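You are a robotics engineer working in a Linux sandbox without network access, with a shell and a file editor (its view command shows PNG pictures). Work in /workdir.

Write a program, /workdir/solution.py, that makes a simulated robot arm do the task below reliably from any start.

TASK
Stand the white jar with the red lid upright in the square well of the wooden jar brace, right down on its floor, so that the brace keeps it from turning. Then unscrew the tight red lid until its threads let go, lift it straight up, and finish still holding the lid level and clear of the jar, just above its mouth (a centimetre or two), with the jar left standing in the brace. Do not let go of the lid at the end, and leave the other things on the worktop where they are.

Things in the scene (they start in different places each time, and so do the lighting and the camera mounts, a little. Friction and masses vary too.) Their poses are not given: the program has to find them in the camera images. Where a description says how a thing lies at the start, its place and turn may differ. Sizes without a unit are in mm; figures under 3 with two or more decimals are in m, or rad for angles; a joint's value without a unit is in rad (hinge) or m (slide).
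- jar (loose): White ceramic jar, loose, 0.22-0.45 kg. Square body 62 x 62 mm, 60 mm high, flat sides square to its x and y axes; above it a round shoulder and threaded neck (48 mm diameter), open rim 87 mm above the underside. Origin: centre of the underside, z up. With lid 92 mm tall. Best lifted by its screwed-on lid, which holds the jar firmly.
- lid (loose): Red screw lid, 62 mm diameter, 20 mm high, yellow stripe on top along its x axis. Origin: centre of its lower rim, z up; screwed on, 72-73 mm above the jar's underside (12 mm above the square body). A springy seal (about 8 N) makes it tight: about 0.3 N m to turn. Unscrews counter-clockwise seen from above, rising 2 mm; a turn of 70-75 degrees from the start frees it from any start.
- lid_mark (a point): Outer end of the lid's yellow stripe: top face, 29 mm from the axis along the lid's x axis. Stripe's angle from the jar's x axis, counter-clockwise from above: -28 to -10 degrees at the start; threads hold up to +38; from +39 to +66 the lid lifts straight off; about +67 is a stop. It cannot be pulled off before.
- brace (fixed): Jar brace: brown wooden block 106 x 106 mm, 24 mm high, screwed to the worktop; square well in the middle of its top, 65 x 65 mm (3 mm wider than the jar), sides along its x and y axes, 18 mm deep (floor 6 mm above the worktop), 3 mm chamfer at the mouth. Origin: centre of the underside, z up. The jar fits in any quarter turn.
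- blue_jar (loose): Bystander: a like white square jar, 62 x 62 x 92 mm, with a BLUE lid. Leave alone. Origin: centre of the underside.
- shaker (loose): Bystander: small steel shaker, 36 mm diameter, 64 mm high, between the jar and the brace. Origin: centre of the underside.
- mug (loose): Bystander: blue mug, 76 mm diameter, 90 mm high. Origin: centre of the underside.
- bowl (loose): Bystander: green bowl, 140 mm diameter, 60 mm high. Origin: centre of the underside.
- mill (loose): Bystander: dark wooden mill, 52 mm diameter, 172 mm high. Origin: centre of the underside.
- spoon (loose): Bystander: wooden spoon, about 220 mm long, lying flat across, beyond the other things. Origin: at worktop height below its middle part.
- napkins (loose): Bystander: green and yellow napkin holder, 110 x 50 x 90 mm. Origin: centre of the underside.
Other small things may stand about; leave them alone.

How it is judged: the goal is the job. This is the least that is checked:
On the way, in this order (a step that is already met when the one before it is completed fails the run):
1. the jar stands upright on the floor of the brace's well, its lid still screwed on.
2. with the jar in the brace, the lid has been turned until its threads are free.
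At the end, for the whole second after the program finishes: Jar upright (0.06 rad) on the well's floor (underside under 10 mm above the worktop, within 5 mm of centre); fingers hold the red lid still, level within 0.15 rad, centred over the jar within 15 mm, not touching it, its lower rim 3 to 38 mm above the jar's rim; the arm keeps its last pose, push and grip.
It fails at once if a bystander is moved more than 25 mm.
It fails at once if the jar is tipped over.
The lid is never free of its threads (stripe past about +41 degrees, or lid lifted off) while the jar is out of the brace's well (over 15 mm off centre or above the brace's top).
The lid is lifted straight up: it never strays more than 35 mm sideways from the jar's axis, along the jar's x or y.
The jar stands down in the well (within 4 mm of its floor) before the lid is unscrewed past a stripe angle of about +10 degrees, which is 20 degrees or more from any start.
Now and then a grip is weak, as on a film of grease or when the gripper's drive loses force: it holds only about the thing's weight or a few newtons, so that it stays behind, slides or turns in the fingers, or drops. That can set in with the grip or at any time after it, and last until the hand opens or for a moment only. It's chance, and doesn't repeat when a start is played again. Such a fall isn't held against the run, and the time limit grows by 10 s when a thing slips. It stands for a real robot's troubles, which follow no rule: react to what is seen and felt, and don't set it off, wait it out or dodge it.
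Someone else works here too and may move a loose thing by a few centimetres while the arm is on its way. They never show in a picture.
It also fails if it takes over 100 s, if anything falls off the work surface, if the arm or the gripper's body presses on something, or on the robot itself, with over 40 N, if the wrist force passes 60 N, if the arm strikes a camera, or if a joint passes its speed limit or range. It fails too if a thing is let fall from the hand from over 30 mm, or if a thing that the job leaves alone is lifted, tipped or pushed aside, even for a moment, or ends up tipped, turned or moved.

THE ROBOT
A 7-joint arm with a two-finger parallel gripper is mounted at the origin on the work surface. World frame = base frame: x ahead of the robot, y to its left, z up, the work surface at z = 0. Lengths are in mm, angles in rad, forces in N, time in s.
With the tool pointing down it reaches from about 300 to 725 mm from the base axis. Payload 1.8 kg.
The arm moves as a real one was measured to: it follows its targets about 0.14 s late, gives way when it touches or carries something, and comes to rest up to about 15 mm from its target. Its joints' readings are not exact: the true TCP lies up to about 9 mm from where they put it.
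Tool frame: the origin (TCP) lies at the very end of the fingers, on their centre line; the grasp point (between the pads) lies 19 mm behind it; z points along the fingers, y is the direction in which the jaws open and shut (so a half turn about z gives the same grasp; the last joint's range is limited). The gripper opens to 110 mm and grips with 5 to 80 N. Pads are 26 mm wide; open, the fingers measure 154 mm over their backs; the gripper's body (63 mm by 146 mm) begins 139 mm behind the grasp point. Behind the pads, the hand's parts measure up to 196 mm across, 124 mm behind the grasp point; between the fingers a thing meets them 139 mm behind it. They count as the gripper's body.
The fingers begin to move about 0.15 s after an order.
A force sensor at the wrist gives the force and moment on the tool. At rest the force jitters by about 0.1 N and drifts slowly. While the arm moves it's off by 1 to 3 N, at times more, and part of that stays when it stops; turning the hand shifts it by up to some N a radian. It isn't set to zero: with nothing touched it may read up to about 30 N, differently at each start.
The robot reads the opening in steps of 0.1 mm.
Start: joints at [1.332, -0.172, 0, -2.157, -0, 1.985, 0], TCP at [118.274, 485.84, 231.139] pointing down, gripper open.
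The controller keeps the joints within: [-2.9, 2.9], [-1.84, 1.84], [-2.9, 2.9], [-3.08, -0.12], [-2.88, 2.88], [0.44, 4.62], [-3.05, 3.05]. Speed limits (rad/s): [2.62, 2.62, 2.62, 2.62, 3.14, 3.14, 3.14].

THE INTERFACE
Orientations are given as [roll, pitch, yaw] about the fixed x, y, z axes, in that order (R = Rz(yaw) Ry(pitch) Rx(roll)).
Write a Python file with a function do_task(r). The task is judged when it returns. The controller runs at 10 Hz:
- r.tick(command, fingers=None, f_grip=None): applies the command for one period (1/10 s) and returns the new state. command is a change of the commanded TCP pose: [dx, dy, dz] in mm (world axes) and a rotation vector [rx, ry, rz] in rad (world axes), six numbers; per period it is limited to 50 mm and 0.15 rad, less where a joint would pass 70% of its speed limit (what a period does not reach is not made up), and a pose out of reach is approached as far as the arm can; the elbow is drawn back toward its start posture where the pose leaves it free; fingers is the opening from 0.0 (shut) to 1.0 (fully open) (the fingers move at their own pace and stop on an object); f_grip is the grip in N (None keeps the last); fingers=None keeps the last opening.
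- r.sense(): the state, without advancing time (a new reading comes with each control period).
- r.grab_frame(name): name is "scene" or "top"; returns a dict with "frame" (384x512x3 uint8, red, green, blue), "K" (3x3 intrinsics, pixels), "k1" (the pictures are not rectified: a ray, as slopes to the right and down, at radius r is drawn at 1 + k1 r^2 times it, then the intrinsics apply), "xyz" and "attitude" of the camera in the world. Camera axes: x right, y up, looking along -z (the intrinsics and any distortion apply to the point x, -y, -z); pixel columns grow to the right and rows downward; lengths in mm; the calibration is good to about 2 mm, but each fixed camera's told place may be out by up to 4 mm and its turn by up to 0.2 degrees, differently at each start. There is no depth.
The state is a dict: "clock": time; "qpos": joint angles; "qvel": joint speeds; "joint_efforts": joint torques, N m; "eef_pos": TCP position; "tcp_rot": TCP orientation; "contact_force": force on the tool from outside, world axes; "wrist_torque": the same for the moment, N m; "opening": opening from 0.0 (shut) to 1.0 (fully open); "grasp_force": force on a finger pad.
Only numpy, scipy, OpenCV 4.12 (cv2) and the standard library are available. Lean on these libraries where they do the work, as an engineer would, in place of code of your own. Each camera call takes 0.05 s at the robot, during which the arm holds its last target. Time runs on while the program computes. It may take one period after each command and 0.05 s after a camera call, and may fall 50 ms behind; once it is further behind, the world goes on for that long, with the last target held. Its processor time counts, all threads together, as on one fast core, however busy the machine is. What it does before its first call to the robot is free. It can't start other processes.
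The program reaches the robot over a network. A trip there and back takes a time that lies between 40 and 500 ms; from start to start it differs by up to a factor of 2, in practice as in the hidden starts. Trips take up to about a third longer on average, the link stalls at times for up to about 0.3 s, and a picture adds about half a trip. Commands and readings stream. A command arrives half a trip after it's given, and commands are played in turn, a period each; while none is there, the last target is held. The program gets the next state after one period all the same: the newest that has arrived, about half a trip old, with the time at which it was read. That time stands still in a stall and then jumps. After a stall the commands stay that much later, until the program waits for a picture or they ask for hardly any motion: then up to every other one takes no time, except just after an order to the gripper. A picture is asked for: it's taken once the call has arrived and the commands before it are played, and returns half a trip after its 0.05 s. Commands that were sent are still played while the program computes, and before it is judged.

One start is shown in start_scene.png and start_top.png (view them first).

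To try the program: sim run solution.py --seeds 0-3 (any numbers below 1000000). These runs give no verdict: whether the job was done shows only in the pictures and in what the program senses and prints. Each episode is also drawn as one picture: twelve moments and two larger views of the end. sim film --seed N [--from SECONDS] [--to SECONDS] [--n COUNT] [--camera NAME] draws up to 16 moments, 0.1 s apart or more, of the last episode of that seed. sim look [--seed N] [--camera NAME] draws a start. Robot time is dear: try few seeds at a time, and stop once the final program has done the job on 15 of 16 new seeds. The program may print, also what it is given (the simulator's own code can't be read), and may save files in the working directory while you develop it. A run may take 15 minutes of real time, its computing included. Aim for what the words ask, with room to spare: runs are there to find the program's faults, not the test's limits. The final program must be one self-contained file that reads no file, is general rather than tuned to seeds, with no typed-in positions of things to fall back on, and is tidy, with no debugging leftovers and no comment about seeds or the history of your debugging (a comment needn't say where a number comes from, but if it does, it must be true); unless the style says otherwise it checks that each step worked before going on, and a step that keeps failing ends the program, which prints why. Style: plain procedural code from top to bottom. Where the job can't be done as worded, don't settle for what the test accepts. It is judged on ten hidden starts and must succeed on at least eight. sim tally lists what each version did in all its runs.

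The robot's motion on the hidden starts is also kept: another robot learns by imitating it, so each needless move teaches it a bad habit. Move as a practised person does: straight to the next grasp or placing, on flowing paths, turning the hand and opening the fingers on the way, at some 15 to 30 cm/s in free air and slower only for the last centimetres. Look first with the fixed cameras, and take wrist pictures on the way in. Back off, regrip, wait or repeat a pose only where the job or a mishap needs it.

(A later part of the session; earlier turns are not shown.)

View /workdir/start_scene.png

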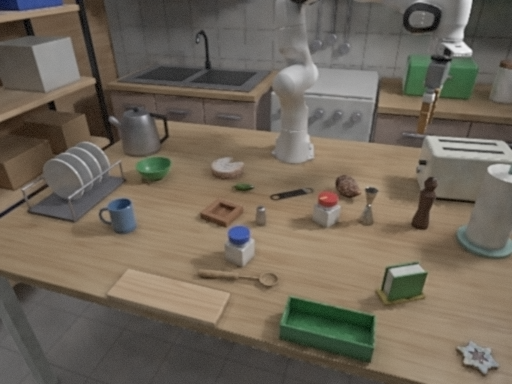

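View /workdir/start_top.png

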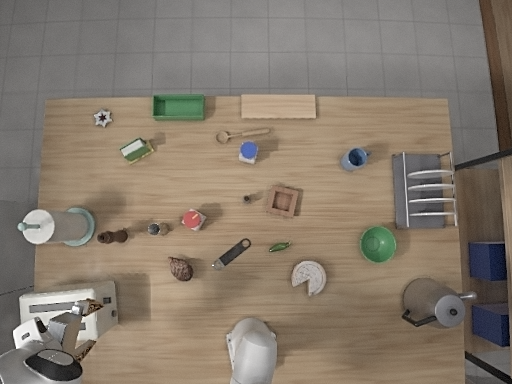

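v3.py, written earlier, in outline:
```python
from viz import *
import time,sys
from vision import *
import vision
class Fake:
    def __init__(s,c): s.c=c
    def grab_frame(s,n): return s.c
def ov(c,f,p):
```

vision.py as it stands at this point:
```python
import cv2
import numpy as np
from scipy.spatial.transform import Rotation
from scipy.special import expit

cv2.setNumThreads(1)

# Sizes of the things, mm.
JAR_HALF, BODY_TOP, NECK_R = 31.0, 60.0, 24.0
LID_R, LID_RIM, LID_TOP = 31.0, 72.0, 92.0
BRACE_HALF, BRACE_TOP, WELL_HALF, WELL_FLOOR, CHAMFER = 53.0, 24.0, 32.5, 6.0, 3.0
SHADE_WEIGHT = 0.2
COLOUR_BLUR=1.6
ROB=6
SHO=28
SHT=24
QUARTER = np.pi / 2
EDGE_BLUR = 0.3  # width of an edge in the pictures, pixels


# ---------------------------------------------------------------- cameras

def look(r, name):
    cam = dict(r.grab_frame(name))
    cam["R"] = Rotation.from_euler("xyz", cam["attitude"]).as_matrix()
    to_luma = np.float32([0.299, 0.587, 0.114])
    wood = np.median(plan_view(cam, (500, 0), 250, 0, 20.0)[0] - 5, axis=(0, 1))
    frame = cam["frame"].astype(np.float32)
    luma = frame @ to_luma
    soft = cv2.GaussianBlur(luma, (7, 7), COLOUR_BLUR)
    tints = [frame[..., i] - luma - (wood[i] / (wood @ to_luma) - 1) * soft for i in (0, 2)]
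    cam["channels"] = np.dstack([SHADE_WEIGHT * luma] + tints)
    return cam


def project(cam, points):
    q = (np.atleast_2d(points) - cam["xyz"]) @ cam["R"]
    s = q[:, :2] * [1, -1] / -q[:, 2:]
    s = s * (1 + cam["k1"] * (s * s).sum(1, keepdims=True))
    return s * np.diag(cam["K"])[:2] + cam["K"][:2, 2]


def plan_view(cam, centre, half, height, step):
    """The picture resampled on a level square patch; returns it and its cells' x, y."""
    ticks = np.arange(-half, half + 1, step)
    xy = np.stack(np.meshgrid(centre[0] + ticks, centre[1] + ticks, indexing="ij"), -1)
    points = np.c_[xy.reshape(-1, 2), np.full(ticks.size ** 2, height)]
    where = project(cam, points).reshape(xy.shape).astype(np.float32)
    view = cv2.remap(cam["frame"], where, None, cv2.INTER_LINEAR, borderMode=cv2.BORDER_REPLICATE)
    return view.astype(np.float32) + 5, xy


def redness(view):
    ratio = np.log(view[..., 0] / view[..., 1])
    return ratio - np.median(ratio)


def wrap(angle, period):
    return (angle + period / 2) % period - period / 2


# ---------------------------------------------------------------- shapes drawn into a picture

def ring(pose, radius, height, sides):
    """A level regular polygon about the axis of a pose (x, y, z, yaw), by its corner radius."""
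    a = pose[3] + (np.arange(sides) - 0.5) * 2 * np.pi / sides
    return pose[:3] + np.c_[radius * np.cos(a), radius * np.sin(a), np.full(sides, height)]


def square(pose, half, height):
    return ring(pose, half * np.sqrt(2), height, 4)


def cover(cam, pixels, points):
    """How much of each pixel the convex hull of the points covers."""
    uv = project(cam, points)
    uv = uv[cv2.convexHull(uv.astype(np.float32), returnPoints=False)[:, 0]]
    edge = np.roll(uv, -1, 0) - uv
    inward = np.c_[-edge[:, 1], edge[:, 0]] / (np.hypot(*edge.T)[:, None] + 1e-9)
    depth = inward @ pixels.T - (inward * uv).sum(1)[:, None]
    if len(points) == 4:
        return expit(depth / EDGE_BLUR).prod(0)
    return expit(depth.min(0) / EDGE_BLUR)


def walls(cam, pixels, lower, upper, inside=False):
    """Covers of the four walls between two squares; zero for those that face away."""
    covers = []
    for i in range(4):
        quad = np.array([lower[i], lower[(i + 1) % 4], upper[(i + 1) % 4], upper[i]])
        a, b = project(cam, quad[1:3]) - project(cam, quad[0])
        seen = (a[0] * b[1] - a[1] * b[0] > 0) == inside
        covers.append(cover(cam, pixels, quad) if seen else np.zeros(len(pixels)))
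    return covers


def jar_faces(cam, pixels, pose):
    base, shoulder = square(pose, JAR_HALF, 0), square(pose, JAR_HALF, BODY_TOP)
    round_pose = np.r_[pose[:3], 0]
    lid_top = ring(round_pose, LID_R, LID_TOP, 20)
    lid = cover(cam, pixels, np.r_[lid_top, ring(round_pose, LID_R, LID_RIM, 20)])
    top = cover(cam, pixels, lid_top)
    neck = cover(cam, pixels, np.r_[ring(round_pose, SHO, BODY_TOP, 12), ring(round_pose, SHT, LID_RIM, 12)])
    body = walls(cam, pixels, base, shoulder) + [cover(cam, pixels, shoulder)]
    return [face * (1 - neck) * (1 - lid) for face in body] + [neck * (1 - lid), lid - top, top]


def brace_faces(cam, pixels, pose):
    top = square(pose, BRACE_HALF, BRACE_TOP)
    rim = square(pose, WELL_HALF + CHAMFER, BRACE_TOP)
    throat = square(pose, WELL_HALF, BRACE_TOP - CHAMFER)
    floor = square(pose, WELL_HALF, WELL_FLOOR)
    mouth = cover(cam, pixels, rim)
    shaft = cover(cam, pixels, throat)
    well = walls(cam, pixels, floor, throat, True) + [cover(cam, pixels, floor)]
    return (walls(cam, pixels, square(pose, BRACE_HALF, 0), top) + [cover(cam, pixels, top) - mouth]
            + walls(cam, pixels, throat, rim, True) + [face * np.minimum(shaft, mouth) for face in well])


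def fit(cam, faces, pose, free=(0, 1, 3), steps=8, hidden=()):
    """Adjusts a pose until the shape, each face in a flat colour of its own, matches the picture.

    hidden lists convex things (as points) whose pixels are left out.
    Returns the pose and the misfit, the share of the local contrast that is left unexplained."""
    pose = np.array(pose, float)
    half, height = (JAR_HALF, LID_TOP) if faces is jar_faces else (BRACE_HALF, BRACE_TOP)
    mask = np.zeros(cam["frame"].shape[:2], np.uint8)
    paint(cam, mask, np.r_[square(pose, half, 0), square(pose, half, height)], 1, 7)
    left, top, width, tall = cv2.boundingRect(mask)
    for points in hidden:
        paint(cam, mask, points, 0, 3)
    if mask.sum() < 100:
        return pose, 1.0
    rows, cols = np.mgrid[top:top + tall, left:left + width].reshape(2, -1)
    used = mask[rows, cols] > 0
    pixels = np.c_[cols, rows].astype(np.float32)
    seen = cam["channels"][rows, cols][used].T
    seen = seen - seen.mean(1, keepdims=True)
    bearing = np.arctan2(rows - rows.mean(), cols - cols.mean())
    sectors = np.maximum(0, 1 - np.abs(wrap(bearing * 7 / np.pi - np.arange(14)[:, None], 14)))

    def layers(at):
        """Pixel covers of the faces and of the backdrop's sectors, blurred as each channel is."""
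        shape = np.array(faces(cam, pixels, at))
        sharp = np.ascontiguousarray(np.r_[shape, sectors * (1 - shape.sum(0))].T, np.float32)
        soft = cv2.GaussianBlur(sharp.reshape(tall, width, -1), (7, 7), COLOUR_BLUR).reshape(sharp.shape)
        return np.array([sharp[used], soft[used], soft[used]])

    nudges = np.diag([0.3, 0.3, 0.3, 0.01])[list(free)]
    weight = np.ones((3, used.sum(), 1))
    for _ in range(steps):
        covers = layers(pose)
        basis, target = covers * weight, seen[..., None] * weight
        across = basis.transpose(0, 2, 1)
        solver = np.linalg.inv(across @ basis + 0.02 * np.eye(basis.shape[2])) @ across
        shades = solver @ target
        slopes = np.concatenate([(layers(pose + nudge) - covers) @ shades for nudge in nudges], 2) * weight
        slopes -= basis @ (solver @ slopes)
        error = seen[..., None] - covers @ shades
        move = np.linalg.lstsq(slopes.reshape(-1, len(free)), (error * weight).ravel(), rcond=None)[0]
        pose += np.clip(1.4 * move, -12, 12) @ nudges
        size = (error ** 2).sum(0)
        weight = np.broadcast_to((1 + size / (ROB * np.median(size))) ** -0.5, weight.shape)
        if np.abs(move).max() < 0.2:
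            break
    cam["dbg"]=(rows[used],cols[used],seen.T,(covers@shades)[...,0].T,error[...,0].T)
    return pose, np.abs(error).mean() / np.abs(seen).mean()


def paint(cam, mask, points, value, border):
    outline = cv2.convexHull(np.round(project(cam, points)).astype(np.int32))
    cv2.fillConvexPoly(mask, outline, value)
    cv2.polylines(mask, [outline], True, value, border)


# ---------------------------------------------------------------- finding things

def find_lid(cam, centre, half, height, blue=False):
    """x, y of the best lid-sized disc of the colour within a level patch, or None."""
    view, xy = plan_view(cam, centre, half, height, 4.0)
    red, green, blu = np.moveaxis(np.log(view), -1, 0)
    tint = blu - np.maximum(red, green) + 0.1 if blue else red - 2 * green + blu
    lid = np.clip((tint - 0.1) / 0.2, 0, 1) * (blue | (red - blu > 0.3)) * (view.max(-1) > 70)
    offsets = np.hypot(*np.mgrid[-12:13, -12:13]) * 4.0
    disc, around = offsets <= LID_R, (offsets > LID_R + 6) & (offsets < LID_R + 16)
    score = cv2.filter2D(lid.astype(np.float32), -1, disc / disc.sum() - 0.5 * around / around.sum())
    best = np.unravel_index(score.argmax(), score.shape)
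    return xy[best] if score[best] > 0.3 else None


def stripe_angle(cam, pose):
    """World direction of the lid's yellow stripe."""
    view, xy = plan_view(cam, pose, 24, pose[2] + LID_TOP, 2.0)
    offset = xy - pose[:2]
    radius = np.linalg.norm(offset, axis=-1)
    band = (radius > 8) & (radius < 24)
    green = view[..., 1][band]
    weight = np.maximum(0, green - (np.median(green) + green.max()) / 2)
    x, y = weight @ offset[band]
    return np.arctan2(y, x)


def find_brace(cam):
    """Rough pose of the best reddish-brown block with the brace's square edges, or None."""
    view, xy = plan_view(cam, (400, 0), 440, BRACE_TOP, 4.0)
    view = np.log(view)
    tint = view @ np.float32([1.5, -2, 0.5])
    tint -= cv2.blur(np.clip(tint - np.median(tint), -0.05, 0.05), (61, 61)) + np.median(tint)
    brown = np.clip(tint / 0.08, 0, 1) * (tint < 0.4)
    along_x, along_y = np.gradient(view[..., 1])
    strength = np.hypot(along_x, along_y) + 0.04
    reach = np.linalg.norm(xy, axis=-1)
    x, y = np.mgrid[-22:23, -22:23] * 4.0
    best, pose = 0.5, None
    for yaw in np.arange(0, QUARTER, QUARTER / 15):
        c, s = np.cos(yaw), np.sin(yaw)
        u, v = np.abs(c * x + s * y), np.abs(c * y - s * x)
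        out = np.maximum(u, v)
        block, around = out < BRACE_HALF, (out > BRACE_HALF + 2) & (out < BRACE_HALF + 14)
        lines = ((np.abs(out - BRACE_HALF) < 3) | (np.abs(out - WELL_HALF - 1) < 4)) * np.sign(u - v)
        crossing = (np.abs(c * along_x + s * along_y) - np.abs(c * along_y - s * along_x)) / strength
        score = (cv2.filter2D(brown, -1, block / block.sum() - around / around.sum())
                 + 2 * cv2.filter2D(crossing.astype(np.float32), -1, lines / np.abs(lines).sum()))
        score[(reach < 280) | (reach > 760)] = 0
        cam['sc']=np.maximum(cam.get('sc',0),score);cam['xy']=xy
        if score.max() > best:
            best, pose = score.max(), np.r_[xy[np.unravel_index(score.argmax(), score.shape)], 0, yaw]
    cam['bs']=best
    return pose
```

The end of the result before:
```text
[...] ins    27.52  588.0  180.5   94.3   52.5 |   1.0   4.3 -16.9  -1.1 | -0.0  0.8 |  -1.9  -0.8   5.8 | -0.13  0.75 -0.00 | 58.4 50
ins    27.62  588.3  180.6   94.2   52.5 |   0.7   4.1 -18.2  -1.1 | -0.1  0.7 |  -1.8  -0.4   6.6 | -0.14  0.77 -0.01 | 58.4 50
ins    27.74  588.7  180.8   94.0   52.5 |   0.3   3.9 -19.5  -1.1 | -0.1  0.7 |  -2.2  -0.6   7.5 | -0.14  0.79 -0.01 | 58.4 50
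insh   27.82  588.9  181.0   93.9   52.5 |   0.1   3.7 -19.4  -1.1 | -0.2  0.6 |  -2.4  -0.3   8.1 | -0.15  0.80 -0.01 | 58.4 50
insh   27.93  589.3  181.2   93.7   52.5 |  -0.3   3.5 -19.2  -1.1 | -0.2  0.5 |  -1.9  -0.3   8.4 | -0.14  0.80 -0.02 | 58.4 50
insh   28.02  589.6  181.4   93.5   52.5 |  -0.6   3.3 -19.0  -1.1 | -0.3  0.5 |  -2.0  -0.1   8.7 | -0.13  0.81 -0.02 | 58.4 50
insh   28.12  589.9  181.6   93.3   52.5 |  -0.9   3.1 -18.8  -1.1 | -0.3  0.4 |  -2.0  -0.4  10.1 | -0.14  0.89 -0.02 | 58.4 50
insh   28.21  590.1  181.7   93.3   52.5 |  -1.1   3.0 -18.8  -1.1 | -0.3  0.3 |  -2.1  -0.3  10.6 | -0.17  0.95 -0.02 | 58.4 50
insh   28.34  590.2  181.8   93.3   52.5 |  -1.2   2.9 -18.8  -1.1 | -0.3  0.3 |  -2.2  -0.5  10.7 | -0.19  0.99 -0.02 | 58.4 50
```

```bash
cd /workdir; cat > v7.py <<'E'
from v3 import *
L,P=pickle.load(open('d/exp.pkl','rb'))
T=[]
for tag,s,t,st in P:
    row=[]
    for c in (s,t):
        p=st['eef_pos'];u,v=project(c,p)[0].astype(int)
        im=cv2.resize(c['frame'][v-55:v+45,u-35:u+35,::-1],None,fx=4,fy=4,interpolation=cv2.INTER_CUBIC)
        R=Rotation.from_euler('xyz',st['tcp_rot']).as_matrix()
        for q in project(c,[p,p+R[:,1]*st['opening']*55,p-R[:,1]*st['opening']*55]): cv2.circle(im,tuple((((q-[u-35,v-55]+.5)*4-.5)*16).astype(int)),24,(0,255,0),-1,cv2.LINE_AA,4)
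        row.append(im)
    T.append(np.vstack(row))
cv2.imwrite('pics/a.png',np.hstack(T))
E
python3 v7.py
```

View /workdir/pics/a.png

View /workdir/pics/film_17_1.png

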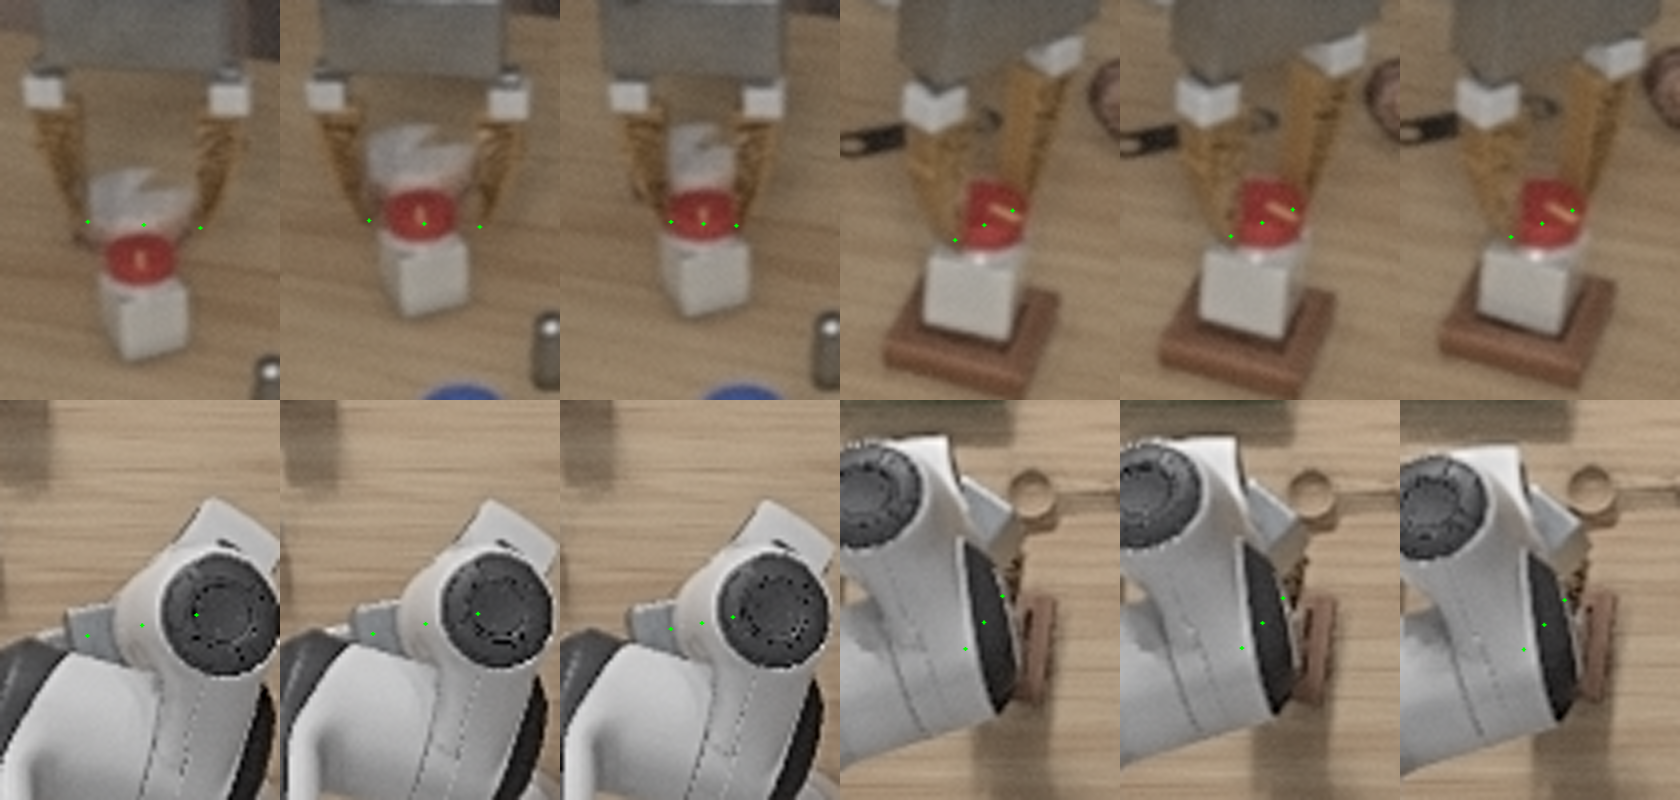

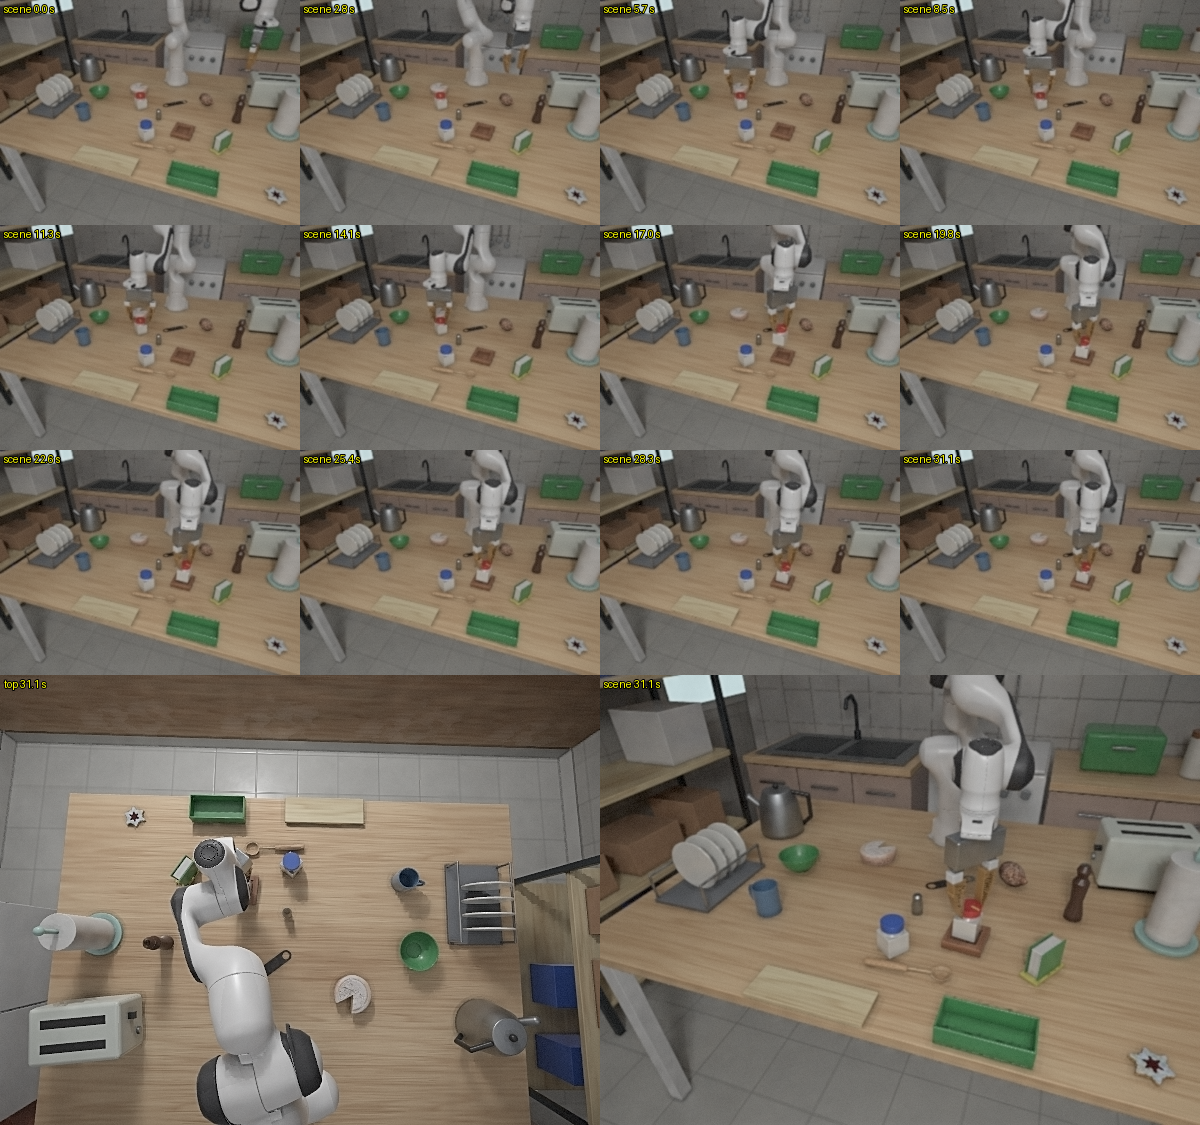

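```bash
cd /workdir; cat > solution.py <<'E'
"""Stands the red-lidded jar in its brace, unscrews the lid and holds it above the jar.

Poses are arrays (x, y, z, yaw) in mm and rad. The hand always points down.
"""
import cv2
import numpy as np
from scipy.spatial.transform import Rotation
from scipy.special import expit

cv2.setNumThreads(1)

# The things, mm and rad.
JAR_HALF, BODY_TOP, NECK_R = 31.0, 60.0, 24.0
LID_R, LID_RIM, LID_TOP = 31.0, 72.0, 92.0
BRACE_HALF, BRACE_TOP, WELL_HALF, WELL_FLOOR, CHAMFER = 53.0, 24.0, 32.5, 6.0, 3.0
STRIPE_TIGHT = np.radians([-28, -10])  # stripe from the jar's x axis, lid screwed on
STRIPE_FREE = np.radians(53)  # middle of the range in which the lid lifts off
QUARTER = np.pi / 2

# The pictures.
EDGE_BLUR, COLOUR_BLUR = 0.3, 1.6  # pixels; colour is less sharp than brightness
SHADE_WEIGHT = 0.2  # brightness counts less than colour, since shadows change it

# The arm.
FULL_OPENING, READY_OPENING = 110.0, 96.0
GRIP = 55.0
GRASP_HEIGHT = 71.0  # fingertips above the jar's underside
LOOK_HEIGHT = 125.0  # the same, for the last look before a grasp
TRAVEL_HEIGHT = 225.0  # fingertips clear of everything on the way to the jar
HOVER = BRACE_TOP + 20  # jar's underside, for the last look before it goes in
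SAG = 8.0  # how far a jar of middling weight pulls the arm down
LAG = 5  # periods from a command to the reading that shows it
FAST, BRISK, SLOW = 280.0, 150.0, 40.0  # mm/s
TURN_RATE = 1.1  # rad/s
ATTEMPTS = 4


class Failure(Exception):
    """A step can't be completed."""


def wrap(angle, period=2 * np.pi):
    return (angle + period / 2) % period - period / 2


def up(height):
    return np.array([0.0, 0.0, height, 0.0])


def at_height(pose, height):
    return np.array([pose[0], pose[1], height, pose[3]])


# ---------------------------------------------------------------- cameras

def look(r, name):
    """A picture with its calibration, split into brightness and two tints that shadows leave alone."""
    cam = dict(r.grab_frame(name))
    cam["R"] = Rotation.from_euler("xyz", cam["attitude"]).as_matrix()
    to_luma = np.float32([0.299, 0.587, 0.114])
    wood = np.median(plan_view(cam, (500, 0), 250, 0, 20.0)[0] - 5, axis=(0, 1))
    frame = cam["frame"].astype(np.float32)
    luma = frame @ to_luma
    soft = cv2.GaussianBlur(luma, (7, 7), COLOUR_BLUR)
    tints = [frame[..., i] - luma - (wood[i] / (wood @ to_luma) - 1) * soft for i in (0, 2)]
    cam["channels"] = np.dstack([SHADE_WEIGHT * luma] + tints)
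    green_or_blue = np.maximum(frame[..., 1], frame[..., 2]) > 1.15 * frame[..., 0] + 5
    cam["foreign"] = cv2.dilate(green_or_blue.astype(np.uint8), np.ones((5, 5))) > 0
    return cam


def project(cam, points):
    q = (np.atleast_2d(points) - cam["xyz"]) @ cam["R"]
    s = q[:, :2] * [1, -1] / -q[:, 2:]
    s = s * (1 + cam["k1"] * (s * s).sum(1, keepdims=True))
    return s * np.diag(cam["K"])[:2] + cam["K"][:2, 2]


def plan_view(cam, centre, half, height, step):
    """The picture resampled on a level square patch (never quite black), and its cells' x, y."""
    ticks = np.arange(-half, half + 1, step)
    xy = np.stack(np.meshgrid(centre[0] + ticks, centre[1] + ticks, indexing="ij"), -1)
    points = np.c_[xy.reshape(-1, 2), np.full(ticks.size ** 2, height)]
    where = project(cam, points).reshape(xy.shape).astype(np.float32)
    view = cv2.remap(cam["frame"], where, None, cv2.INTER_LINEAR, borderMode=cv2.BORDER_REPLICATE)
    return view.astype(np.float32) + 5, xy


# ---------------------------------------------------------------- matching shapes to a picture

def ring(pose, radius, height, sides):
    """A level regular polygon about a pose's axis, by the radius of its corners."""
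    a = pose[3] + (np.arange(sides) - 0.5) * 2 * np.pi / sides
    return pose[:3] + np.c_[radius * np.cos(a), radius * np.sin(a), np.full(sides, height)]


def square(pose, half, height):
    return ring(pose, half * np.sqrt(2), height, 4)


def cover(cam, pixels, points):
    """How much of each pixel the convex hull of the points covers."""
    uv = project(cam, points).astype(np.float32)
    uv = cv2.convexHull(uv)[:, 0]
    edge = np.roll(uv, -1, 0) - uv
    inward = edge[:, ::-1] * np.float32([-1, 1]) / (np.hypot(*edge.T)[:, None] + 1e-9)
    depth = inward @ pixels.T - (inward * uv).sum(1)[:, None]
    if len(points) == 4:
        return expit(depth / EDGE_BLUR).prod(0)
    return expit(depth.min(0) / EDGE_BLUR)


def walls(cam, pixels, lower, upper, inside=False):
    """Covers of the four walls between two squares; zero for those that face away."""
    covers = []
    for i in range(4):
        quad = np.array([lower[i], lower[(i + 1) % 4], upper[(i + 1) % 4], upper[i]])
        outward = np.cross(quad[1] - quad[0], quad[2] - quad[0])
        seen = (outward @ (cam["xyz"] - quad[0]) > 0) != inside
        covers.append(cover(cam, pixels, quad) if seen else np.zeros(len(pixels), np.float32))
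    return covers


def jar_faces(cam, pixels, pose):
    base, shoulder = square(pose, JAR_HALF - 0.5, 0), square(pose, JAR_HALF - 0.5, BODY_TOP)
    axis = np.r_[pose[:3], 0]
    lid_top = ring(axis, LID_R, LID_TOP, 20)
    lid = cover(cam, pixels, np.r_[lid_top, ring(axis, LID_R, LID_RIM, 20)])
    top = cover(cam, pixels, lid_top)
    neck = cover(cam, pixels, np.r_[ring(axis, NECK_R + 4, BODY_TOP, 12), ring(axis, NECK_R, LID_RIM, 12)])
    body = walls(cam, pixels, base, shoulder) + [cover(cam, pixels, shoulder)]
    return [face * (1 - neck) * (1 - lid) for face in body] + [neck * (1 - lid), lid - top, top]


def brace_faces(cam, pixels, pose):
    top = square(pose, BRACE_HALF, BRACE_TOP)
    rim = square(pose, WELL_HALF + CHAMFER, BRACE_TOP)
    throat = square(pose, WELL_HALF, BRACE_TOP - CHAMFER)
    floor = square(pose, WELL_HALF, WELL_FLOOR)
    mouth = cover(cam, pixels, rim)
    shaft = np.minimum(mouth, cover(cam, pixels, throat))
    well = walls(cam, pixels, floor, throat, True) + [cover(cam, pixels, floor)]
    return (walls(cam, pixels, square(pose, BRACE_HALF, 0), top) + [cover(cam, pixels, top) - mouth]
            + walls(cam, pixels, throat, rim, True) + [face * shaft for face in well])


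def paint(cam, mask, points, value, border):
    outline = cv2.convexHull(np.round(project(cam, points)).astype(np.int32))
    cv2.fillConvexPoly(mask, outline, value)
    cv2.polylines(mask, [outline], True, value, border)


def fit(cam, faces, pose, hidden=(), backdrop=None, free=(0, 1, 3), steps=8):
    """Adjusts a pose until the shape, each face in a flat colour of its own, matches the picture.

    hidden lists convex things (as points) whose pixels are left out; backdrop is an earlier
    picture of the place without the shape. Returns the pose and the misfit: the share of the
    contrast there that is left unexplained.
    """
    pose = np.array(pose, float)
    half, height = (JAR_HALF, LID_TOP) if faces is jar_faces else (BRACE_HALF, BRACE_TOP)
    mask = np.zeros(cam["frame"].shape[:2], np.uint8)
    paint(cam, mask, np.r_[square(pose, half, 0), square(pose, half, height)], 1, 7)
    left, top, width, tall = cv2.boundingRect(mask)
    mask[cam["foreign"]] = 0
    for points in hidden:
        paint(cam, mask, points, 0, 2)
    if mask.sum() < 150:
        return pose, 1.0
    rows, cols = np.mgrid[top:top + tall, left:left + width].reshape(2, -1)
    used = mask[rows, cols] > 0
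    pixels = np.c_[cols, rows].astype(np.float32)
    seen = cam["channels"][rows, cols][used].T[..., None]
    mean = seen.mean(1, keepdims=True)
    seen = seen - mean
    behind = 0 * seen if backdrop is None else backdrop["channels"][rows, cols][used].T[..., None] - mean
    bearing = np.arctan2(rows - rows.mean(), cols - cols.mean())
    sectors = np.maximum(0, 1 - np.abs(wrap(bearing * 7 / np.pi - np.arange(14)[:, None], 14)))

    def layers(at):
        """Per channel, the pixel covers of the faces, of sectors around them, and of the backdrop."""
        shape = np.array(faces(cam, pixels, at))
        rest = 1 - shape.sum(0, keepdims=True)
        sharp = np.ascontiguousarray(np.r_[shape, sectors * rest, rest].T, np.float32)
        soft = cv2.GaussianBlur(sharp.reshape(tall, width, -1), (7, 7), COLOUR_BLUR).reshape(sharp.shape)
        covers = np.array([sharp[used], soft[used], soft[used]], float)
        covers[..., -1:] *= behind
        return covers

    nudges = np.diag([0.3, 0.3, 0.3, 0.01])[list(free)]
    weight = np.ones((used.sum(), 1))
    for _ in range(steps):
        covers = layers(pose)
        basis = covers * weight
        across = basis.transpose(0, 2, 1)
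        solver = np.linalg.inv(across @ basis + 0.02 * np.eye(basis.shape[2])) @ across
        shades = solver @ (seen * weight)
        error = seen - covers @ shades
        slopes = np.concatenate([(layers(pose + nudge) - covers) @ shades for nudge in nudges], 2) * weight
        slopes -= basis @ (solver @ slopes)
        move = np.linalg.lstsq(slopes.reshape(-1, len(free)), (error * weight).ravel(), rcond=None)[0]
        pose += np.clip(1.4 * move, -12, 12) @ nudges
        size = (error ** 2).sum(0)
        weight = (1 + size / (5 * np.median(size))) ** -0.5
        if np.abs(move).max() < 0.25:
            break
    return pose, np.abs(error).mean() / np.abs(seen).mean()


# ---------------------------------------------------------------- finding things

def lid_colour(view, blue=False):
    """How much each cell looks like the red (or blue) lid, 0 to 1."""
    red, green, blu = np.moveaxis(np.log(view), -1, 0)
    tint = blu - np.maximum(red, green) if blue else (red - 2 * green + blu - 0.1) * (red - blu > 0.3)
    return np.clip(tint / 0.2, 0, 1) * (view.max(-1) > 60)


def find_lid(cam, centre, half, height=LID_TOP, blue=False):
    """The axis (as a pose on the worktop) of the best lid-sized disc in a level patch, or None."""
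    view, xy = plan_view(cam, centre, half, height, 4.0)
    radius = np.hypot(*np.mgrid[-12:13, -12:13]) * 4.0
    disc, around = radius <= LID_R, (radius > LID_R + 6) & (radius < LID_R + 16)
    score = cv2.filter2D(lid_colour(view, blue), -1, disc / disc.sum() - 0.5 * around / around.sum())
    best = np.unravel_index(score.argmax(), score.shape)
    return np.r_[xy[best], 0, 0] if score[best] > 0.3 else None


def stripe_direction(cam, jar):
    """World direction of the lid's yellow stripe, or None if it doesn't show."""
    view, xy = plan_view(cam, jar, 24, jar[2] + LID_TOP, 2.0)
    offset = xy - jar[:2]
    radius = np.linalg.norm(offset, axis=-1)
    band = (radius > 6) & (radius < 23)
    green = view[..., 1][band]
    if green.max() < np.median(green) + 20:
        return None
    x, y = np.maximum(0, green - (np.median(green) + green.max()) / 2) @ offset[band]
    return np.arctan2(y, x)


def find_brace(cam):
    """Rough pose of the best reddish-brown block with the brace's square edges, or None."""
    view, xy = plan_view(cam, (400, 0), 440, BRACE_TOP, 4.0)
    view = np.log(view)
    tint = view @ np.float32([1.5, -2, 0.5])
    tint -= np.median(tint)
    tint -= cv2.blur(np.clip(tint, -0.05, 0.05), (61, 61))
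    brown = np.clip(tint / 0.08, 0, 1) * (tint < 0.4)
    along_x, along_y = np.gradient(view[..., 1])
    strength = np.hypot(along_x, along_y) + 0.04
    reach = np.linalg.norm(xy, axis=-1)
    x, y = np.mgrid[-18:19, -18:19] * 4.0
    best, pose = 0.9, None
    for yaw in np.arange(0, QUARTER, QUARTER / 15):
        c, s = float(np.cos(yaw)), float(np.sin(yaw))
        u, v = np.abs(c * x + s * y), np.abs(c * y - s * x)
        out = np.maximum(u, v)
        block, around = out < BRACE_HALF, (out > BRACE_HALF + 2) & (out < BRACE_HALF + 14)
        lines = ((np.abs(out - BRACE_HALF) < 3) | (np.abs(out - WELL_HALF - 1) < 4)) * np.sign(u - v)
        crossing = (np.abs(c * along_x + s * along_y) - np.abs(c * along_y - s * along_x)) / strength
        score = (cv2.filter2D(brown, -1, block / block.sum() - around / around.sum())
                 + 2 * cv2.filter2D(crossing, -1, lines / np.abs(lines).sum()))
        score[(reach < 280) | (reach > 760)] = 0
        if score.max() > best:
            best, pose = score.max(), np.r_[xy[np.unravel_index(score.argmax(), score.shape)], 0, yaw]
    return pose


def survey(r):
    """Finds the jar and the brace with both cameras.

    The poses are kept as the scene camera sees them, since only that one can see past the arm
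    later on; "to_arm" takes them to the best estimate from both cameras.
    """
    top, scene = look(r, "top"), look(r, "scene")
    lid, block = find_lid(top, (400, 0), 480), find_brace(top)
    stripe = None if lid is None else stripe_direction(top, lid)
    if stripe is None or block is None:
        raise Failure("the red lid or the brace is not to be seen")
    jar_top, _ = fit(top, jar_faces, lid + [0, 0, 0, stripe - STRIPE_TIGHT.mean()])
    brace_top, _ = fit(top, brace_faces, block)
    blue = find_lid(top, (500, 0), 480, blue=True)
    hidden = [] if blue is None else [np.r_[ring(blue, 42, 0, 12), ring(blue, 42, BODY_TOP, 12)]]
    jar, _ = fit(scene, jar_faces, jar_top, hidden)
    brace, _ = fit(scene, brace_faces, brace_top + (jar - jar_top) * [1, 1, 0, 0], hidden)
    jar[3], brace[3] = 0.65 * jar[3] + 0.35 * jar_top[3], (brace[3] + brace_top[3]) / 2
    return {"top": top, "scene": scene, "jar": jar, "brace": brace, "blue": blue, "hidden": hidden,
            "to_arm": (jar_top - jar + brace_top - brace) / 2 * [0.7, 0.5, 0, 0],
            "stripe": np.clip(wrap(stripe_direction(top, jar_top) - jar[3]), *STRIPE_TIGHT)}


def out_of_sight(arm, world):
    """What the shape matching should leave out: the blue jar and the two fingers."""
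    s = arm["state"]
    turn = Rotation.from_euler("xyz", s["tcp_rot"])
    gap = s["opening"] * FULL_OPENING / 2
    finger = np.array([[x, y, z] for x in (-15, 15) for y, z in ((gap, 3), (gap + 12, 3), (gap, -90), (gap + 26, -90))])
    return world["hidden"] + [s["eef_pos"] - world["to_arm"][:3] + turn.apply(finger * [1, side, 1]) for side in (-1, 1)]


def look_again(arm):
    cam = look(arm["r"], "scene")
    arm["state"] = arm["r"].sense()
    arm["sent"] = [arm["sent"][-1]] * (LAG + 1)
    return cam


def refind_jar(arm, world, reach):
    """Updates the pose of the standing jar from the scene camera; returns how far it has moved."""
    cam, old = look_again(arm), world["jar"]
    hidden = out_of_sight(arm, world)
    jar, misfit = fit(cam, jar_faces, old, hidden, steps=3)
    print("refind", jar - old, misfit)
    if misfit < 0.3 and np.linalg.norm((jar - old)[:2]) < 3 and abs(jar[3] - old[3]) < 0.1:
        return 0.0
    lid = find_lid(cam, old, reach, LID_TOP - 8)
    if lid is None:
        raise Failure("the jar is out of sight, or no longer upright")
    starts = [fit(cam, jar_faces, lid + [0, 0, 0, old[3] + a], hidden, steps=4) for a in (0, -0.52, 0.52)]
    jar, misfit = fit(cam, jar_faces, min(starts, key=lambda found: found[1])[0], hidden)
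    print("refound", jar - old, misfit)
    if misfit > 0.4:
        raise Failure("the jar no longer stands upright")
    world["jar"] = jar
    return np.linalg.norm((jar - old)[:2])


# ---------------------------------------------------------------- moving the arm

def start_arm(r):
    """The arm's record: "goal" is the pose wanted, "slack" what is added to it to get there."""
    s = r.sense()
    pose = np.r_[s["eef_pos"], s["tcp_rot"][2]]
    return {"r": r, "state": s, "goal": pose, "slack": np.zeros(4), "sent": [pose] * (LAG + 1), "load": None}


def hand(arm):
    """The hand's measured pose. With the jar in it, x and y are those of the jar's underside."""
    s = arm["state"]
    pose = np.r_[s["eef_pos"], arm["goal"][3] + wrap(s["tcp_rot"][2] - arm["goal"][3])]
    if arm["load"] is not None:
        pose[:2] += Rotation.from_euler("xyz", s["tcp_rot"]).apply(arm["load"])[:2]
    return pose


def step(arm, goal=None, trim=(0, 0, 0, 0), **gripper):
    """One period. trim gives, per axis, how quickly the slack follows the arm's shortfall."""
    if goal is not None:
        arm["goal"] = np.array(goal, float)
    arm["slack"] += np.array(trim) * (arm["sent"][-LAG] - hand(arm) - arm["slack"])
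    arm["slack"] = np.clip(arm["slack"], [-15, -15, -25, -0.1], [15, 15, 25, 0.1])
    command = arm["goal"] + arm["slack"]
    change = command - arm["sent"][-1]
    arm["sent"] = arm["sent"][1:] + [command]
    arm["state"] = arm["r"].tick([*change[:3], 0, 0, change[3]], **gripper)


def path(start, legs, smooth=5):
    """Poses, a period apart, along legs of (pose, speed), with the ends and corners rounded."""
    poses, times = [start], [0.0]
    for pose, speed in legs:
        change = pose - poses[-1]
        times.append(times[-1] + 10 * max(np.linalg.norm(change[:3]) / speed, abs(change[3]) / TURN_RATE, 1e-3))
        poses.append(pose)
    ticks = np.arange(2 - smooth, np.ceil(times[-1]) + smooth)
    window = np.hanning(smooth + 2)[1:-1]
    return np.array([np.convolve(np.interp(ticks, times, axis), window / window.sum(), "valid")
                     for axis in np.transpose(poses)]).T


def glide(arm, legs, trim=(0, 0, 0, 0), stop=lambda: False, smooth=5, **gripper):
    """Follows a path; returns False if stop() ended it early."""
    for pose in path(arm["goal"], legs, smooth):
        step(arm, pose, trim, **gripper)
        gripper = {}
        if stop():
            return False
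    return True


def wait(arm, periods, until=lambda: False, trim=(0, 0, 0, 0), **gripper):
    """Holds the goal for at most so many periods; returns whether until() came true."""
    for _ in range(periods):
        step(arm, None, trim, **gripper)
        gripper = {}
        if until():
            return True
    return False


def force(arm):
    return np.array(arm["state"]["contact_force"])


def opening(arm):
    return arm["state"]["opening"] * FULL_OPENING


def holding(arm):
    return 2 * LID_R - 10 < opening(arm) < 2 * LID_R + 5


# ---------------------------------------------------------------- the steps of the job

SIDEWAYS = (0.3, 0.3, 0, 0.3)


def carry_turn(world):
    return wrap(world["brace"][3] - world["jar"][3], QUARTER)


def grasp_yaw(world):
    """Hand yaw at the jar that keeps the fingers off its neighbours and the unscrewed lid in sight."""
    jar, brace = world["jar"] + world["to_arm"], world["brace"]
    to_camera = world["scene"]["xyz"] - brace[:3]
    best = np.arctan2(to_camera[1], to_camera[0]) + 0.45 - carry_turn(world) - (STRIPE_FREE - world["stripe"])
    view, xy = plan_view(world["top"], jar, 90, 80, 4.0)
    red, green, blue = np.moveaxis(view, -1, 0)
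    taken = (np.maximum(green, blue) > 0.98 * red) & (np.linalg.norm(xy - jar[:2], axis=-1) > 52)
    x, y = (xy[taken] - jar[:2]).T
    yaws = best + np.linspace(-1.2, 1.2, 17)
    crowding = [np.sum((np.abs(x * np.cos(a) + y * np.sin(a)) < 28) & (np.hypot(x, y) < 80)) for a in yaws]
    return yaws[np.argmin(np.array(crowding) + 6 * np.abs(yaws - best))]


def over_jar(world, height, yaw):
    return np.r_[(world["jar"] + world["to_arm"])[:2], world["jar"][2] + height, yaw]


def approach(arm, world):
    """Flies to just above the jar, coming down over the last stretch."""
    above = over_jar(world, LOOK_HEIGHT, grasp_yaw(world))
    way = above - arm["goal"]
    near = above - way * min(1, 70 / np.linalg.norm(way[:2]))
    glide(arm, [(at_height(near, TRAVEL_HEIGHT), FAST), (above + up(35), FAST), (above, BRISK)],
          smooth=7, fingers=READY_OPENING / FULL_OPENING)
    wait(arm, 1)


def close_on_lid(arm, goal):
    """Lowers the open fingers round the lid and grips it; returns whether that worked."""
    arm["slack"] = arm["sent"][-1] - hand(arm)
    arm["goal"] = hand(arm)
    free = force(arm)

    def blocked():
        return force(arm)[2] - free[2] > 7

    def arrived():
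        miss = hand(arm) - goal
        return blocked() or (np.linalg.norm(miss[:2]) < 3 and abs(miss[2]) < 3)

    entry = at_height(goal, min(arm["goal"][2], goal[2] + 32))
    if glide(arm, [(entry, 100), (goal, 70)], SIDEWAYS, blocked, smooth=4):
        wait(arm, LAG - 1, arrived, SIDEWAYS) or wait(arm, 12, arrived, (0.3, 0.3, 0.3, 0.3))
    if blocked():
        return False
    wait(arm, 15, lambda: arm["state"]["grasp_force"] > 0.7 * GRIP or opening(arm) < 45, fingers=0.0, f_grip=GRIP)
    return holding(arm)


def pick_and_carry(arm, world):
    """Grips the jar by its lid and carries it to just above the well; returns whether it is still held."""
    if refind_jar(arm, world, 120) > 0:
        print("the jar has moved")
    if not close_on_lid(arm, over_jar(world, GRASP_HEIGHT, arm["goal"][3])):
        return False
    grasp = hand(arm)
    world["grasp"] = grasp
    arm["load"] = Rotation.from_euler("xyz", arm["state"]["tcp_rot"]).inv().apply([0, 0, -grasp[2]])
    arm["goal"] = arm["sent"][-1] - up(SAG) * 0
    arm["slack"] = np.zeros(4)
    base = grasp[2] + SAG
    place = np.r_[(world["brace"] + world["to_arm"])[:2], base + HOVER, grasp[3] + carry_turn(world)]
    clear = 95.0
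    if world["blue"] is not None:
        line = np.linspace(grasp[:2], place[:2], 20)
        if np.linalg.norm(line - world["blue"][:2], axis=1).min() < 115:
            clear = 120.0
    legs = [(at_height(arm["goal"], base + clear), 180), (at_height(place, base + clear), 250), (place + up(15), 120), (place, 60)]
    return glide(arm, legs, stop=lambda: not holding(arm)) and not wait(arm, 3, lambda: not holding(arm))


def seat(arm, world):
    """Lines the jar up with the well by eye and lowers it onto the floor; returns whether it got there."""
    cam = look_again(arm)
    now, grasp, brace = hand(arm), world["grasp"], world["brace"]
    expected = world["jar"] + now - grasp
    jar, misfit = fit(cam, jar_faces, expected, out_of_sight(arm, world), world["scene"])
    print("hover", jar - expected, misfit, "off", brace - jar, wrap(brace[3] - jar[3], QUARTER))
    yaw = 0.65 * jar[3] + 0.35 * expected[3]
    floor = grasp[2] + WELL_FLOOR
    goal = np.r_[now[:2] + (brace - jar)[:2], floor - 8, now[3] + wrap(brace[3] - yaw, QUARTER)]
    arm["slack"], arm["goal"] = arm["sent"][-1] - now, now
    print("goal", goal, "grasp", grasp)

    def down():
        return hand(arm)[2] < floor + 3

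    glide(arm, [(at_height(goal, grasp[2] + BRACE_TOP + 10), 30), (at_height(goal, grasp[2] + BRACE_TOP), 15)], SIDEWAYS, smooth=3)
    glide(arm, [(goal, SLOW)], smooth=2)
    ok = wait(arm, 15, down)
    wait(arm, 4)
    print("seat", ok, hand(arm) - goal)
    look_again(arm)
    return ok


def unscrew(arm, world):
    arm["load"] = None
    glide(arm, [(arm["goal"] + [0, 0, 4, STRIPE_FREE - world["stripe"] + 0.03], SLOW)], smooth=7)
    wait(arm, 7)
    look_again(arm)


def lift_lid(arm, world):
    arm["slack"] = arm["sent"][-1] - hand(arm)
    arm["goal"] = hand(arm)
    glide(arm, [(arm["goal"] + up(30 - arm["slack"][2] + 3), SLOW)])
    wait(arm, 10)
    look_again(arm)


def do_task(r):
    np.set_printoptions(precision=2, suppress=True)
    try:
        world = survey(r)
        print(world["jar"], world["brace"], world["to_arm"], np.degrees(world["stripe"]))
        arm = start_arm(r)
        approach(arm, world)
        if not pick_and_carry(arm, world):
            wait(arm, 10); look_again(arm)
            raise Failure("lost")
        if not seat(arm, world):
            raise Failure("not seated")
        unscrew(arm, world)
        lift_lid(arm, world)
    except Failure as why:
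        print("Stopped:", why)
E
cat > wrap_body.py <<'E'

import pickle, sys
_do=do_task
class _P:
    def __init__(s,r):
        s.r=r; s.L=[]; s.P=[]; st=r.sense(); s.c=np.r_[st['eef_pos'],st['tcp_rot'][2]]
    def tag(s):
        f=sys._getframe(2)
        while f.f_code.co_name in('step','glide','wait','look','look_again'): f=f.f_back
        return f.f_code.co_name
    def sense(s): return s.r.sense()
    def tick(s,c,**k):
        s.c=s.c+[c[0],c[1],c[2],c[5]]; st=s.r.tick(c,**k); s.L.append((s.tag(),s.c,st)); return st
    def grab_frame(s,n):
        f=s.r.grab_frame(n); st=s.r.sense(); s.P.append((s.tag(),n,f,st)); s.L.append(('PIC',s.c,st)); return f
def do_task(r):
    p=_P(r); name='%04d'%(abs(r.sense()['contact_force'][0])*1e6%10000); print('LOG',name)
    try: _do(p)
    finally: pickle.dump((p.L,p.P),open('/workdir/d/r%s.pkl'%name,'wb'))
E
cat > go.sh <<'E'
cat solution.py wrap_body.py > dev.py; sim run dev.py --seeds $1 | tee d/out.txt
python3 - <<'P'
import re,os
t=open('d/out.txt').read()
for s,n in re.findall(r'seed (\d+): .*?LOG (\d+)',t,re.S): os.replace('d/r%s.pkl'%n,'d/s%s.pkl'%s)
P
E
bash go.sh 0-3
```

```text
seed 0: ran (16.32 s, 0.38 s of it while the program computed)
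  peaks (forces smoothed over 0.04 s; joint_speed as a share of its limit): {'wrist_N': 9.69, 'joint_speed': 0.27}
  printed:
    LOG 7483
    [429.6  236.79   0.    -0.19] [493.22 -62.38   0.     0.23] [3.84 0.49 0.   0.  ] -11.691590709348285
    refind [-0.44 -0.34  0.   -0.02] 0.18413852644232034
    hover [ 5.37  2.05  0.   -0.04] 0.16695259654022507 off [  3.67   2.07 -45.71   0.04] 0.042041675844796456
    goal [494.06 -62.2   71.2   -0.32] grasp [435.81 239.02  73.2   -0.76]
    seat False [ 9.07  2.66 23.84  0.  ]
    Stopped: not seated
seed 1: ran (17.87 s, 0.38 s of it while the program computed)
  peaks (forces smoothed over 0.04 s; joint_speed as a share of its limit): {'wrist_N': 11.27, 'joint_speed': 0.25}
  printed:
    LOG 7039
    [ 417.87 -131.6     0.      0.71] [598.84 180.55   0.     1.48] [-6.26  1.32  0.    0.  ] -18.459596946874083
    refind [-0.26 -0.42  0.   -0.  ] 0.11089217230295366
    hover [ 4.35 -1.91  0.    0.06] 0.08618393880357697 off [  6.72   0.17 -41.05  -0.05] -0.04633967054444432
    goal [591.66 183.44  70.81  -0.7 ] grasp [ 415.04 -130.63   72.81   -1.44]
    seat False [-0.24  0.71 24.29  0.01]
    Stopped: not seated
seed 2: ran (20.16 s, 0.46 s of it while the program computed)
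  peaks (forces smoothed over 0.04 s; joint_speed as a share of its limit): {'wrist_N': 8.42, 'joint_speed': 0.35}
  printed:
    LOG 0464
    [475.75 258.4    0.    -0.12] [501.19 -58.28   0.     1.13] [ 4.3  -0.11  0.    0.  ] -12.5647500178531
    refind [-0.09 -0.23  0.   -0.03] 0.19895314501254333
    hover [-1.09  0.71  0.    0.  ] 0.10877902649065468 off [  8.37   2.14 -44.06   1.58] 0.005398424180977912
    goal [507.67 -56.74  71.23  -0.33] grasp [481.15 260.65  73.23  -0.02]
    seat True [ 0.37 -0.17  8.1  -0.  ]
seed 3: ran (17.61 s, 0.38 s of it while the program computed)
  peaks (forces smoothed over 0.04 s; joint_speed as a share of its limit): {'wrist_N': 13.94, 'joint_speed': 0.27}
  printed:
    LOG 0835
    [ 445.91 -214.21    0.     -0.16] [520.45 102.58   0.     1.24] [-0.65 -1.25  0.    0.  ] -14.943702536555294
    refind [ 0.13  0.27  0.   -0.02] 0.18572035000599002
    hover [ 2.73 -5.08  0.   -0.02] 0.1327400027969932 off [  3.79   4.24 -43.7    1.58] 0.005471475794720071
    goal [518.54 107.08  68.81  -0.5 ] grasp [ 446.73 -214.8    70.81   -0.34]
    seat False [ 0.75 -2.24 22.23 -0.01]
    Stopped: not seated
seed 0 drawn, picture: /workdir/pics/film_21_0.png
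seed 1 drawn, picture: /workdir/pics/film_21_1.png
seed 2 drawn, picture: /workdir/pics/film_21_2.png
seed 3 drawn, picture: /workdir/pics/film_21_3.png
4 run
```

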